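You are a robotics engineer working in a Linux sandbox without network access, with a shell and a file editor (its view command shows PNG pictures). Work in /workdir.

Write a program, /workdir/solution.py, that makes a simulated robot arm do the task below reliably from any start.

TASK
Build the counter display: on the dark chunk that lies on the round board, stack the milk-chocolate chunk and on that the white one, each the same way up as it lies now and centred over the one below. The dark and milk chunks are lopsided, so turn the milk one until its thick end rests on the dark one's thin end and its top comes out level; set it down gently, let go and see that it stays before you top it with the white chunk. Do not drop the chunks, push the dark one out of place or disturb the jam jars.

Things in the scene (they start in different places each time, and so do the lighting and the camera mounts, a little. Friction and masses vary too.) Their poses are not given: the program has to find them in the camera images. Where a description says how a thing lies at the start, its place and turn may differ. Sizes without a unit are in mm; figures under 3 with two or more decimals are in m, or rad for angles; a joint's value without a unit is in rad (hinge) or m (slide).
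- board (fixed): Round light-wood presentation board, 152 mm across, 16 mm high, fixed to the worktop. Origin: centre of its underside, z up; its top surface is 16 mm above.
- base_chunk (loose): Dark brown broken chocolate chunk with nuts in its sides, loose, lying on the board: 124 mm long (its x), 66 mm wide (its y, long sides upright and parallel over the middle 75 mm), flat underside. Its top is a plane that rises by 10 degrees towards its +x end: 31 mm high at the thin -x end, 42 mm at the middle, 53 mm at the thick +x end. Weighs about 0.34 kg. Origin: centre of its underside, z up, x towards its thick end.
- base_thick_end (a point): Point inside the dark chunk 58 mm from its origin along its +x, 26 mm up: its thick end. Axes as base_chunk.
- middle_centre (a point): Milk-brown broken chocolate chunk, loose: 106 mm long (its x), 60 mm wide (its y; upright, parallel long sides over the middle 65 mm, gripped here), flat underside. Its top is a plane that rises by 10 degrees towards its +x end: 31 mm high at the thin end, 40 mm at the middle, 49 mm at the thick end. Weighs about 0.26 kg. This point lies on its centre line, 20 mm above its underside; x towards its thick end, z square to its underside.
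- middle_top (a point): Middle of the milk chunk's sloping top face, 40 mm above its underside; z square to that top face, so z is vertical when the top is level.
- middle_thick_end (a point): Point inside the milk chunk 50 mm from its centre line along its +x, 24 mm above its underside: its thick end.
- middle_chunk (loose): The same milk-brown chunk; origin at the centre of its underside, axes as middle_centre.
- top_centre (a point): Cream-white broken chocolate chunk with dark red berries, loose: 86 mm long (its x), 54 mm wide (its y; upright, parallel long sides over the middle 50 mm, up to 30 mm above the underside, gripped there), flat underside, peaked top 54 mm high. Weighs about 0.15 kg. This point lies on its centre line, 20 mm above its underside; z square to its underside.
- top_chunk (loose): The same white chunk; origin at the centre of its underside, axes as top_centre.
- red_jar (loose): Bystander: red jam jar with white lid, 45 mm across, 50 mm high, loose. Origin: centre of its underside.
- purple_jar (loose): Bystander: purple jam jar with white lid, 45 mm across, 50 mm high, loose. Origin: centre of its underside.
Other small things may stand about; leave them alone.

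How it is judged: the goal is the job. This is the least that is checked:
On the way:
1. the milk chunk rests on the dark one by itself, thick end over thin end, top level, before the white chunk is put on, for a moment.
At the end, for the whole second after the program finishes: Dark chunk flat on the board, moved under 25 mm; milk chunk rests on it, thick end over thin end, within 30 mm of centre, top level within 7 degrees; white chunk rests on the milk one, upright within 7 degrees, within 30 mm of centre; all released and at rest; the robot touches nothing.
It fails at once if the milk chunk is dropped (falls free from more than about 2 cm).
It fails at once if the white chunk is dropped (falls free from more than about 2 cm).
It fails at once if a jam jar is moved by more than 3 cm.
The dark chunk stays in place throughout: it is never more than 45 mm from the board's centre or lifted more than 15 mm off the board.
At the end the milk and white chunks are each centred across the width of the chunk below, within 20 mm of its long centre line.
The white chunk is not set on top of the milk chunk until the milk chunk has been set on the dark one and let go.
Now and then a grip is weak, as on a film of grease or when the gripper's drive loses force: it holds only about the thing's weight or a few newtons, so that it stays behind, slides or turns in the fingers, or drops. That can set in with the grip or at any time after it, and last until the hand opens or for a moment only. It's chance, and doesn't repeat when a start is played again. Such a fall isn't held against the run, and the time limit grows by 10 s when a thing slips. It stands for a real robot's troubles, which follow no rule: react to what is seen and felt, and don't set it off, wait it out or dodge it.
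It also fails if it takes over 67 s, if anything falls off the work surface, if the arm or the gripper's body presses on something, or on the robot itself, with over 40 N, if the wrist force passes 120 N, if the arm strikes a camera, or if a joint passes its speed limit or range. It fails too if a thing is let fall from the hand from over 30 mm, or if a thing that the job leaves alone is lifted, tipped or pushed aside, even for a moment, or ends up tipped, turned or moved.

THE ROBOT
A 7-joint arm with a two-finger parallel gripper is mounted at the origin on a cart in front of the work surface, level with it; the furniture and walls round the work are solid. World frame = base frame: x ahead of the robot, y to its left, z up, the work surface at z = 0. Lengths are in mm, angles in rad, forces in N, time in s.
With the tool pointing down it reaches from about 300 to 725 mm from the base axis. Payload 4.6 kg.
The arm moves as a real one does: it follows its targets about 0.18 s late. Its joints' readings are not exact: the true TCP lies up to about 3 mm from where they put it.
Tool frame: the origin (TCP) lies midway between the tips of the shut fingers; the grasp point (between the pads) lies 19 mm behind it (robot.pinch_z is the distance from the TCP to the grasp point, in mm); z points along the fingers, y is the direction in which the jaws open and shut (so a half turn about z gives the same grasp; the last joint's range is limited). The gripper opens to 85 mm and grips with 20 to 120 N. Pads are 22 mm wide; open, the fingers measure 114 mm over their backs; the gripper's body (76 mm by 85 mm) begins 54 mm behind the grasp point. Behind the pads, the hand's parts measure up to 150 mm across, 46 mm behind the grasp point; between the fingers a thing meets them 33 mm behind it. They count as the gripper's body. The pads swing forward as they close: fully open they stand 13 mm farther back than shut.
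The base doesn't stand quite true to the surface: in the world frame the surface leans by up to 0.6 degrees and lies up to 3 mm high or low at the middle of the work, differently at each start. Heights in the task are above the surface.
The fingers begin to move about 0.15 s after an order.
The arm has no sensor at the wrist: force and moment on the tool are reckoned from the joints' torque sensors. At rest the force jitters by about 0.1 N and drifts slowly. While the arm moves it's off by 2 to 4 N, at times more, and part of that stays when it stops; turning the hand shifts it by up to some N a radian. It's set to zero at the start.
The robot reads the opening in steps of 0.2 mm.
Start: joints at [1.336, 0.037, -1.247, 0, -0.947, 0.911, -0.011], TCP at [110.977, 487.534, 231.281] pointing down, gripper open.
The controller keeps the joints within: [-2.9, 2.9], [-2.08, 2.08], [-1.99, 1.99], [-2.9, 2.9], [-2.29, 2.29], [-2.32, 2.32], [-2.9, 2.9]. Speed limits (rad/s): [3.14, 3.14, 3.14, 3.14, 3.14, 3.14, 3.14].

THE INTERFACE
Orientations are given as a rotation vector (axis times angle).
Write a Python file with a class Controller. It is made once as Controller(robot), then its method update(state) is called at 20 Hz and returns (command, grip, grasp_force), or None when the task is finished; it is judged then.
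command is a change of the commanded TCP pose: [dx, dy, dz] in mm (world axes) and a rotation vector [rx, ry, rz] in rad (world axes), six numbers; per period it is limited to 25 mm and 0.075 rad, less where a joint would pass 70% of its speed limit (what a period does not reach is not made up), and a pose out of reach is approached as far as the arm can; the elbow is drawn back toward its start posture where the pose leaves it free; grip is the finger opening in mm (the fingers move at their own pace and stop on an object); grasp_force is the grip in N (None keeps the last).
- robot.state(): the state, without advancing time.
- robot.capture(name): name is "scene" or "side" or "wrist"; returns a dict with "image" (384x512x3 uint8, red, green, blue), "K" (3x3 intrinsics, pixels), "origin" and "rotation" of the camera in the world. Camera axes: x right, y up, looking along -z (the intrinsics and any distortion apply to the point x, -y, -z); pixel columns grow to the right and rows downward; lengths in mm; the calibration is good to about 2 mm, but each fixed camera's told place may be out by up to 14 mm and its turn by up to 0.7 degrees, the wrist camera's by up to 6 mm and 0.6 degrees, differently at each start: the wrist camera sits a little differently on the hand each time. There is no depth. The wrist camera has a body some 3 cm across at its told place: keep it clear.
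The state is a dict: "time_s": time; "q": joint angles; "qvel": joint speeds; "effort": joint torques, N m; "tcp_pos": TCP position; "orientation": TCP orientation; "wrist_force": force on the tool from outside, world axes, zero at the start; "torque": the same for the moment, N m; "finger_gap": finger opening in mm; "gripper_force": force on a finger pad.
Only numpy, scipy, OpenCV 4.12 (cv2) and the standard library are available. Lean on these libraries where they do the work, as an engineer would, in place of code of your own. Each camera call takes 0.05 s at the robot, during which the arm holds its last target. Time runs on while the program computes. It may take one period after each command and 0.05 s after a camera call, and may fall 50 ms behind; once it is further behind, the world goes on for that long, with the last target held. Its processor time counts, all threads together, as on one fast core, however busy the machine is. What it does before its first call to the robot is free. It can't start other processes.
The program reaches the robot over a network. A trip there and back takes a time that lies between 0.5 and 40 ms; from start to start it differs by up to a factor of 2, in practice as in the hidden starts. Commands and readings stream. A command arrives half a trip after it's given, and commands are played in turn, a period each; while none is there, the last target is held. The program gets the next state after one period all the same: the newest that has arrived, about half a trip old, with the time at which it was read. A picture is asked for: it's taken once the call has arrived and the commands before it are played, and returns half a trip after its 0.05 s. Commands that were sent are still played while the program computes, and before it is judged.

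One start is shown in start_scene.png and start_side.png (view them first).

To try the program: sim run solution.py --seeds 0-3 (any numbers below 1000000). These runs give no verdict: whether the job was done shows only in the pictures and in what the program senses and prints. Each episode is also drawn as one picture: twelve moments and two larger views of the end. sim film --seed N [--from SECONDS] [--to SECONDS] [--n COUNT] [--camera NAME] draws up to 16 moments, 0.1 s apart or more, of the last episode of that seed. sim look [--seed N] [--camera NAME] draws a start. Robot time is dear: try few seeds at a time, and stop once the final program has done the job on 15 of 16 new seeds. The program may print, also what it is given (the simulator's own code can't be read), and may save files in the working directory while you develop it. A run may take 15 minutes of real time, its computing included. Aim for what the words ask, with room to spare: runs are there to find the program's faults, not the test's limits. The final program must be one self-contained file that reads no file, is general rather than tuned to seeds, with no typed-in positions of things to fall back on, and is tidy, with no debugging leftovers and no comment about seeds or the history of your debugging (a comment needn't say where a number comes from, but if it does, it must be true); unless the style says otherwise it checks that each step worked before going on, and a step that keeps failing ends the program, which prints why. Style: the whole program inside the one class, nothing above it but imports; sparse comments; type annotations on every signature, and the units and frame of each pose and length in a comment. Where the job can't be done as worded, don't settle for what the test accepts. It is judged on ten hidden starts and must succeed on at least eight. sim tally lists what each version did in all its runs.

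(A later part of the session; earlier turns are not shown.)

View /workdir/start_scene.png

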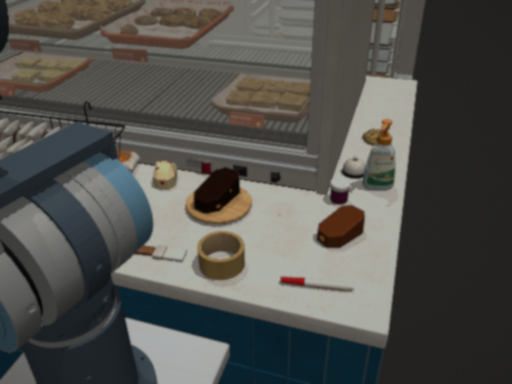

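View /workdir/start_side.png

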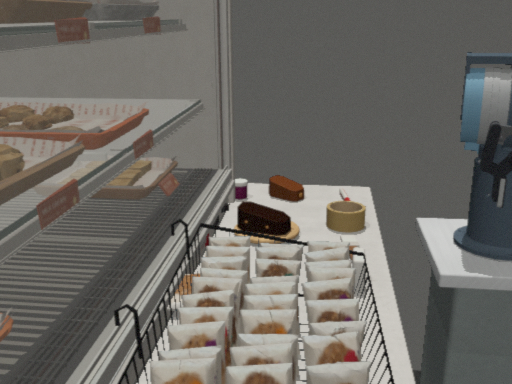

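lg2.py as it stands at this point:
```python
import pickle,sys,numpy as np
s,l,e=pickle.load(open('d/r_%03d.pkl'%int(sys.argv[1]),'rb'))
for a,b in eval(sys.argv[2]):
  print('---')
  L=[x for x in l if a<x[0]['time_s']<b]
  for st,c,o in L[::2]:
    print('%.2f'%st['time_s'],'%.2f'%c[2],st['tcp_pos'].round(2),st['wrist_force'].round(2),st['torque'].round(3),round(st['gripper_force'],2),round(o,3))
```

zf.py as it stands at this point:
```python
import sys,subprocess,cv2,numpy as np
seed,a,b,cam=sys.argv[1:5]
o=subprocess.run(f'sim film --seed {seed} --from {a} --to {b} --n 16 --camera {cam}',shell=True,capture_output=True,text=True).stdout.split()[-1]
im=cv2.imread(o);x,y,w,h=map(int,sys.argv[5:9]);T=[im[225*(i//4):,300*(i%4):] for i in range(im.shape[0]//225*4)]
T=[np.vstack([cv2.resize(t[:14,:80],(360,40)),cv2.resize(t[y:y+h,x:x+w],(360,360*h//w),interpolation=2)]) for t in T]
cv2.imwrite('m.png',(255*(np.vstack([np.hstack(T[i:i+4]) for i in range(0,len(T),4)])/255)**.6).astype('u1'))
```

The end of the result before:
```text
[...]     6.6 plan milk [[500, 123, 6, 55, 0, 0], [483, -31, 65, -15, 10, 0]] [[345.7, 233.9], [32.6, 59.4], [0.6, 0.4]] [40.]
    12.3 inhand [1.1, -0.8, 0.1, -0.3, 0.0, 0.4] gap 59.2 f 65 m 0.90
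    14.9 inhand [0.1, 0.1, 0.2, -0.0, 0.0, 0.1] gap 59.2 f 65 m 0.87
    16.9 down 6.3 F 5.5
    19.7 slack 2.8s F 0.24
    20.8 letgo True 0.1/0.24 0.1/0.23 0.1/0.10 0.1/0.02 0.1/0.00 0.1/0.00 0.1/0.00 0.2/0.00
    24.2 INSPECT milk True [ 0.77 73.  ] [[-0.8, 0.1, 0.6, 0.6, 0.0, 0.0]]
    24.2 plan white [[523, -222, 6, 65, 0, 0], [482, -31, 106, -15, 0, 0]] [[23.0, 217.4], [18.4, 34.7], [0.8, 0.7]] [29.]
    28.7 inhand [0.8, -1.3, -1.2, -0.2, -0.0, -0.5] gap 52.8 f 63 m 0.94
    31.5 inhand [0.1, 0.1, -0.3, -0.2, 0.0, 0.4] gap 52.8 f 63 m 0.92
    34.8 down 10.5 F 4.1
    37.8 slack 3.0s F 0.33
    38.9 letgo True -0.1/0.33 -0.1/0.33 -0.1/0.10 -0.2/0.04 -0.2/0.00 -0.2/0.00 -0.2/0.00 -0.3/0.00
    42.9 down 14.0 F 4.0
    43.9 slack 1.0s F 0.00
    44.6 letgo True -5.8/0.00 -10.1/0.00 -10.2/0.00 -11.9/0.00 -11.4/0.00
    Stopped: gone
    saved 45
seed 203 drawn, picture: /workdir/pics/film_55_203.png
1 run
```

```bash
cd /workdir && python3 lg2.py 45 '[(15.3,19.7),(33.5,42.5)]'; python3 zf.py 203 34 43 side 135 70 70 70
```

View /workdir/m.png

```text
---
15.35 70.60 [484.14 -32.88  82.14] [-0.43  2.78 -1.93] [-0.404  0.107  0.067] 64.68 0.0
15.45 69.92 [484.06 -33.14  77.07] [-0.37  2.29 -2.19] [-0.342  0.133  0.057] 64.68 0.0
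15.55 69.92 [483.97 -33.01  73.05] [-0.29  1.76 -2.54] [-0.214  0.133  0.043] 64.68 59.976
15.65 69.92 [484.   -32.78  71.13] [-0.44  1.81 -2.02] [-0.212  0.091  0.068] 64.68 59.976
15.75 69.92 [484.11 -32.74  70.52] [-0.53  1.58 -1.84] [-0.195  0.063  0.1  ] 4.95 59.976
15.85 69.92 [484.17 -32.7   70.33] [-0.86  1.45 -1.88] [-0.22   0.051  0.106] 4.69 59.976
15.95 69.92 [484.18 -32.66  70.25] [-0.74  1.91 -2.24] [-0.225  0.049  0.101] 4.69 59.976
16.05 69.57 [484.17 -32.63  70.21] [-0.71  1.76 -1.97] [-0.212  0.048  0.089] 4.69 59.976
16.15 68.87 [484.17 -32.62  70.18] [-0.8   1.69 -1.91] [-0.221  0.064  0.092] 4.69 59.976
16.25 68.17 [484.16 -32.61  69.92] [-0.68  1.89 -1.79] [-0.244  0.055  0.09 ] 4.69 59.976
16.35 67.47 [484.16 -32.6   69.38] [-0.47  2.25 -1.56] [-0.256  0.074  0.076] 4.69 59.976
16.45 66.77 [484.14 -32.6   68.72] [-0.31  2.58 -1.4 ] [-0.279  0.125  0.054] 4.69 59.976
16.55 66.07 [484.14 -32.59  68.03] [-0.23  2.81 -1.44] [-0.313  0.129  0.051] 4.69 59.976
16.65 65.37 [484.14 -32.59  67.34] [-0.4   2.64 -1.71] [-0.329  0.121  0.06 ] 4.69 59.976
16.75 64.67 [484.14 -32.58  66.65] [-0.42  2.57 -1.52] [-0.324  0.095  0.083] 4.69 59.976
16.85 63.97 [484.14 -32.57  65.95] [-0.22  2.81 -1.34] [-0.304  0.166  0.03 ] 4.69 59.976
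16.95 63.62 [484.3  -32.58  65.51] [-2.36  2.76  7.74] [-0.55   0.308 -0.01 ] 5.53 59.998
17.05 63.62 [484.73 -32.59  65.26] [-3.17  3.87 12.03] [-0.457  0.281  0.023] 8.64 60.059
17.15 63.62 [485.07 -32.61  65.22] [-3.63  3.05 13.26] [-0.576  0.267  0.037] 8.46 60.129
17.25 63.62 [485.12 -32.62  65.06] [-2.67  2.6  11.76] [-0.573  0.164 -0.03 ] 6.41 60.185
17.35 63.62 [485.11 -32.61  64.8 ] [-0.75  2.7   6.83] [-0.485  0.    -0.002] 3.87 60.221
17.45 63.62 [484.91 -32.6   64.51] [0.01 2.92 3.39] [-0.405  0.034  0.031] 2.01 60.24
17.55 63.62 [484.64 -32.59  64.18] [-0.15  3.06  1.54] [-0.457  0.052  0.051] 1.0 60.251
17.65 63.62 [484.46 -32.58  63.95] [-0.24  3.14  0.86] [-0.445  0.089  0.045] 0.55 60.261
17.75 63.62 [484.39 -32.58  63.87] [0.07 2.61 0.77] [-0.424  0.111  0.028] 0.35 60.271
17.85 63.62 [484.36 -32.58  63.83] [0.05 2.71 0.22] [-0.405  0.109  0.028] 0.22 60.251
17.95 63.62 [484.34 -32.57  63.81] [0.05 2.83 0.16] [-0.407  0.098  0.037] 0.11 60.251
18.05 63.62 [484.33 -32.57  63.8 ] [-0.26  2.84  0.26] [-0.415  0.096  0.035] 0.22 60.251
18.15 63.62 [484.33 -32.57  63.8 ] [-0.3   2.96  0.37] [-0.41   0.102  0.043] 0.3 60.251
18.25 63.62 [484.33 -32.57  63.8 ] [-0.02  2.91  0.61] [-0.411  0.103  0.043] 0.3 60.251
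18.35 63.62 [484.33 -32.57  63.8 ] [-0.19  2.96  0.28] [-0.422  0.102  0.041] 0.3 60.251
18.45 63.62 [484.27 -32.57  63.79] [-0.04  3.18  0.32] [-0.435  0.123  0.035] 0.28 60.251
18.55 63.62 [484.21 -32.57  63.78] [0.09 2.9  0.27] [-0.447  0.117  0.018] 0.27 60.251
18.65 63.62 [484.18 -32.57  63.77] [0.01 3.05 0.23] [-0.446  0.131  0.026] 0.27 60.251
18.75 63.62 [484.15 -32.57  63.77] [0.12 2.93 0.3 ] [-0.442  0.122  0.021] 0.26 60.251
18.85 63.62 [484.13 -32.56  63.76] [0.05 2.9  0.13] [-0.443  0.117  0.02 ] 0.26 60.251
18.95 63.62 [484.12 -32.56  63.76] [-0.01  3.08 -0.04] [-0.447  0.119  0.029] 0.25 60.251
19.05 63.62 [484.11 -32.56  63.76] [0.07 3.04 0.07] [-0.449  0.12   0.025] 0.25 60.251
19.15 63.62 [484.09 -32.56  63.76] [ 0.13  3.07 -0.  ] [-0.441  0.112  0.038] 0.25 60.251
19.25 63.62 [484.09 -32.56  63.76] [-0.06  2.89  0.18] [-0.422  0.114  0.043] 0.25 60.251
19.35 63.62 [484.08 -32.56  63.75] [-0.1   2.93  0.05] [-0.426  0.117  0.034] 0.25 60.251
19.45 63.62 [484.07 -32.56  63.75] [-0.17  3.14  0.02] [-0.415  0.114  0.03 ] 0.25 60.251
19.55 63.62 [484.06 -32.56  63.75] [0.12 2.87 0.14] [-0.415  0.127  0.027] 0.24 60.251
19.65 63.62 [484.05 -32.56  63.75] [ 0.14  2.91 -0.08] [-0.417  0.119  0.033] 0.24 60.251
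---
33.52 110.26 [482.34 -32.59 112.08] [ 0.17  3.56 -1.37] [-0.497 -0.031  0.135] 4.89 53.921
33.62 109.56 [482.06 -32.57 111.6 ] [ 0.41  3.36 -1.18] [-0.479  0.041  0.084] 4.89 53.921
33.72 108.86 [482.12 -32.57 110.98] [-0.2   3.02 -1.59] [-0.435 -0.027  0.113] 4.89 53.921
33.82 108.16 [482.21 -32.58 110.24] [-0.59  2.72 -1.44] [-0.399 -0.088  0.147] 4.89 53.921
33.92 107.46 [482.26 -32.58 109.5 ] [-0.78  2.27 -1.64] [-0.356 -0.122  0.157] 4.89 53.921
34.02 106.76 [482.3  -32.58 108.78] [-0.53  2.51 -1.51] [-0.329 -0.101  0.138] 4.89 53.921
34.12 106.06 [482.32 -32.59 108.06] [-0.5   2.08 -1.64] [-0.295 -0.072  0.106] 4.89 53.921
34.22 105.36 [482.34 -32.59 107.36] [-0.8   2.15 -2.03] [-0.33  -0.131  0.162] 4.89 53.921
34.32 104.66 [482.35 -32.59 106.65] [-0.98  2.47 -1.9 ] [-0.358 -0.137  0.159] 4.89 53.921
34.42 103.96 [482.36 -32.59 105.95] [-0.99  2.22 -2.05] [-0.41  -0.151  0.181] 4.89 53.921
34.52 103.26 [482.36 -32.59 105.25] [-0.94  2.67 -1.79] [-0.39  -0.152  0.183] 4.89 53.921
34.62 102.56 [482.37 -32.59 104.55] [-0.6   2.56 -1.45] [-0.386 -0.136  0.169] 4.89 53.921
34.72 101.86 [482.37 -32.59 103.85] [-0.57  2.44 -1.66] [-0.367 -0.121  0.154] 4.89 53.921
34.82 101.86 [482.55 -32.62 103.42] [-1.97  1.45  5.64] [-0.45   0.     0.176] 4.06 53.954
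34.92 101.86 [482.7  -32.64 103.07] [-2.43  1.83  7.41] [-0.471  0.099  0.189] 4.25 53.988
35.02 101.86 [482.76 -32.64 102.77] [-1.43  1.55  5.36] [-0.56  -0.013  0.176] 2.88 54.014
35.12 101.86 [482.72 -32.63 102.5 ] [-0.78  2.7   2.42] [-0.395 -0.095  0.168] 1.4 54.028
35.22 101.86 [482.49 -32.61 102.19] [-0.84  2.52  0.98] [-0.343 -0.117  0.152] 0.49 54.038
35.32 101.86 [482.36 -32.61 102.04] [-0.46  2.46  0.5 ] [-0.342 -0.096  0.141] 0.13 54.014
35.42 101.86 [482.32 -32.6  101.99] [-0.59  2.58  0.52] [-0.344 -0.105  0.155] 0.04 54.014
35.52 101.86 [482.32 -32.6  101.97] [-0.74  2.63  0.29] [-0.374 -0.052  0.157] 0.2 54.014
35.62 101.86 [482.35 -32.61 101.97] [-1.05  2.64  0.25] [-0.398 -0.045  0.163] 0.33 54.014
35.72 101.86 [482.39 -32.61 101.98] [-0.99  2.7  -0.34] [-0.404 -0.089  0.166] 0.33 54.014
35.82 101.86 [482.43 -32.61 101.99] [-0.9   2.9  -0.55] [-0.407 -0.086  0.175] 0.33 54.014
35.92 101.86 [482.46 -32.61 101.99] [-1.06  2.69 -0.42] [-0.426 -0.086  0.185] 0.33 54.014
36.02 101.86 [482.49 -32.62 102.  ] [-1.01  2.82 -0.26] [-0.401 -0.104  0.179] 0.32 54.014
36.12 101.86 [482.5  -32.61 101.99] [-1.27  3.02  0.43] [-0.414 -0.082  0.173] 0.36 54.014
36.22 101.86 [482.52 -32.62 101.99] [-1.22  2.87  0.34] [-0.417 -0.059  0.176] 0.37 54.014
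36.32 101.86 [482.5  -32.61 101.99] [-0.62  3.05 -0.41] [-0.411 -0.135  0.174] 0.31 54.014
36.42 101.86 [482.44 -32.61 101.98] [-0.64  2.99  0.02] [-0.394 -0.137  0.192] 0.36 54.014
36.52 101.86 [482.41 -32.61 101.97] [-0.95  2.93  0.09] [-0.409 -0.127  0.173] 0.37 54.014
36.62 101.86 [482.39 -32.61 101.97] [-0.74  2.94  0.1 ] [-0.424 -0.118  0.18 ] 0.37 54.014
36.72 101.86 [482.38 -32.6  101.96] [-0.88  3.02  0.29] [-0.425 -0.125  0.173] 0.38 54.014
36.82 101.86 [482.33 -32.6  101.97] [-0.8   3.26 -0.66] [-0.454 -0.114  0.186] 0.35 54.014
36.92 101.86 [482.31 -32.6  101.99] [-0.7   2.99 -0.49] [-0.449 -0.103  0.181] 0.35 54.014
37.02 101.86 [482.3  -32.6  102.01] [-0.64  3.34 -0.61] [-0.435 -0.102  0.174] 0.35 54.014
37.12 101.86 [482.3  -32.6  102.03] [-1.04  3.1  -0.56] [-0.427 -0.073  0.172] 0.35 54.014
37.22 101.86 [482.3  -32.6  102.04] [-0.83  3.11 -0.59] [-0.448 -0.072  0.177] 0.35 54.014
37.32 101.86 [482.31 -32.6  102.05] [-0.85  2.92 -0.5 ] [-0.451 -0.074  0.182] 0.34 54.014
37.42 101.86 [482.33 -32.6  102.06] [-1.14  2.9  -0.38] [-0.467 -0.074  0.188] 0.34 54.014
37.52 101.86 [482.34 -32.6  102.07] [-0.95  2.91 -0.64] [-0.478 -0.061  0.178] 0.34 54.014
37.62 101.86 [482.35 -32.6  102.08] [-1.02  2.88 -0.49] [-0.462 -0.094  0.181] 0.33 54.014
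37.72 101.86 [482.36 -32.6  102.09] [-1.05  3.22 -0.61] [-0.472 -0.079  0.183] 0.33 54.014
37.82 101.86 [482.37 -32.61 102.1 ] [-0.99  3.11 -0.56] [-0.466 -0.087  0.181] 0.33 54.029
38.08 101.86 [482.38 -32.61 102.11] [-1.18  3.13 -0.74] [-0.5   -0.059  0.179] 0.33 54.062
38.34 101.86 [482.43 -32.61 102.14] [-0.89  3.08 -0.39] [-0.525 -0.086  0.175] 0.04 54.119
38.61 101.86 [482.44 -32.61 102.13] [-0.95  3.23 -0.19] [-0.535 -0.105  0.19 ] 0.0 54.26
38.88 101.86 [482.41 -32.61 102.1 ] [-1.14  3.2  -0.19] [-0.528 -0.121  0.196] 0.0 0.0
39.06 101.86 [482.41 -32.61 102.1 ] [-0.8   3.29 -0.22] [-0.528 -0.124  0.201] 0.0 0.0
39.16 101.86 [482.44 -32.61 102.21] [-7.54  4.21 41.2 ] [-0.421  1.2    0.183] 39.59 0.0
39.26 101.86 [482.47 -32.61 102.46] [-1.45  3.22  2.99] [-0.529 -0.001  0.197] 62.86 0.0
39.36 102.41 [482.47 -32.61 102.46] [-1.42  3.25  2.85] [-0.513  0.     0.195] 62.86 0.0
39.46 105.10 [482.47 -32.61 102.46] [-1.45  3.08  2.84] [-0.526 -0.009  0.2  ] 62.86 0.0
39.56 108.62 [482.33 -32.6  102.45] [-0.79  3.22 -1.23] [-0.5   -0.121  0.189] 62.72 0.0
39.66 110.11 [482.07 -32.43 103.63] [-0.76  3.4  -3.12] [-0.649 -0.081  0.2  ] 62.99 0.0
39.76 110.21 [482.18 -32.11 106.63] [-0.64  2.63 -3.83] [-0.586 -0.022  0.149] 62.99 53.556
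39.86 110.21 [482.32 -32.26 108.89] [-1.26  2.22 -4.14] [-0.56  -0.129  0.207] 62.99 53.556
39.96 110.21 [482.34 -32.36 109.85] [-0.69  2.47 -4.08] [-0.616 -0.041  0.173] 33.57 53.556
40.06 110.21 [482.3  -32.33 110.17] [-0.73  2.79 -3.85] [-0.618 -0.028  0.162] 20.53 53.556
40.16 110.21 [482.29 -32.36 110.3 ] [-0.59  2.75 -3.91] [-0.615 -0.041  0.167] 20.53 53.597
40.26 110.21 [482.29 -32.38 110.36] [-0.71  2.8  -4.02] [-0.604 -0.037  0.173] 20.53 53.679
40.36 110.21 [482.29 -32.4  110.4 ] [-0.6   2.73 -3.92] [-0.618 -0.023  0.158] 19.2 53.759
40.46 110.21 [482.3  -32.4  110.42] [-0.55  2.55 -3.94] [-0.626 -0.032  0.166] 15.39 53.824
40.56 110.21 [482.3  -32.41 110.43] [-0.62  2.68 -3.94] [-0.635 -0.03   0.16 ] 11.65 53.874
40.66 110.21 [482.3  -32.42 110.44] [-0.54  2.8  -4.04] [-0.624 -0.019  0.166] 8.49 53.911
40.76 110.21 [482.3  -32.42 110.44] [-0.56  2.8  -3.97] [-0.634 -0.021  0.171] 6.06 53.911
40.86 109.86 [482.3  -32.42 110.45] [-0.56  2.95 -3.87] [-0.631 -0.027  0.162] 4.27 53.911
40.96 109.16 [482.3  -32.42 110.44] [-0.45  2.86 -4.16] [-0.623 -0.026  0.165] 4.01 53.911
41.06 108.46 [482.3  -32.42 110.45] [-0.52  2.89 -3.89] [-0.636 -0.039  0.17 ] 4.01 53.911
41.16 107.76 [482.29 -32.42 110.43] [-0.55  2.75 -3.65] [-0.654 -0.037  0.175] 4.02 53.911
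41.26 107.06 [482.26 -32.42 109.89] [-0.82  3.14 -3.62] [-0.65  -0.061  0.185] 4.02 53.911
41.36 106.36 [482.08 -32.41 108.95] [-1.09  3.42 -2.86] [-0.636 -0.113  0.221] 4.02 53.911
41.46 105.66 [482.19 -32.41 108.02] [-1.01  3.32 -2.43] [-0.54  -0.143  0.213] 4.02 53.911
41.56 104.96 [482.21 -32.42 107.16] [-0.98  3.16 -1.65] [-0.491 -0.163  0.215] 4.02 53.911
41.66 104.26 [482.23 -32.42 106.37] [-1.09  3.02 -1.26] [-0.407 -0.196  0.218] 4.02 53.911
41.76 103.56 [482.25 -32.42 105.61] [-1.03  3.1  -1.3 ] [-0.418 -0.187  0.221] 4.02 53.911
41.86 102.86 [482.27 -32.42 104.89] [-0.88  2.96 -1.05] [-0.386 -0.211  0.209] 4.02 53.911
41.96 102.16 [482.28 -32.42 104.17] [-1.08  3.07 -1.19] [-0.386 -0.189  0.222] 4.02 53.911
42.06 101.46 [482.29 -32.42 103.46] [-1.46  2.76 -1.01] [-0.352 -0.26   0.242] 4.02 53.911
42.16 100.76 [482.29 -32.42 102.76] [-1.53  2.97 -0.72] [-0.358 -0.266  0.235] 4.02 53.911
42.26 100.06 [482.3  -32.42 102.05] [-0.74  2.75 -0.51] [-0.346 -0.178  0.202] 4.02 53.911
42.36 99.36 [482.3  -32.42 101.35] [-0.88  3.33 -0.89] [-0.375 -0.184  0.195] 4.02 53.911
42.46 98.66 [482.3  -32.42 100.65] [-0.79  3.32 -1.17] [-0.416 -0.167  0.205] 4.02 53.911
```

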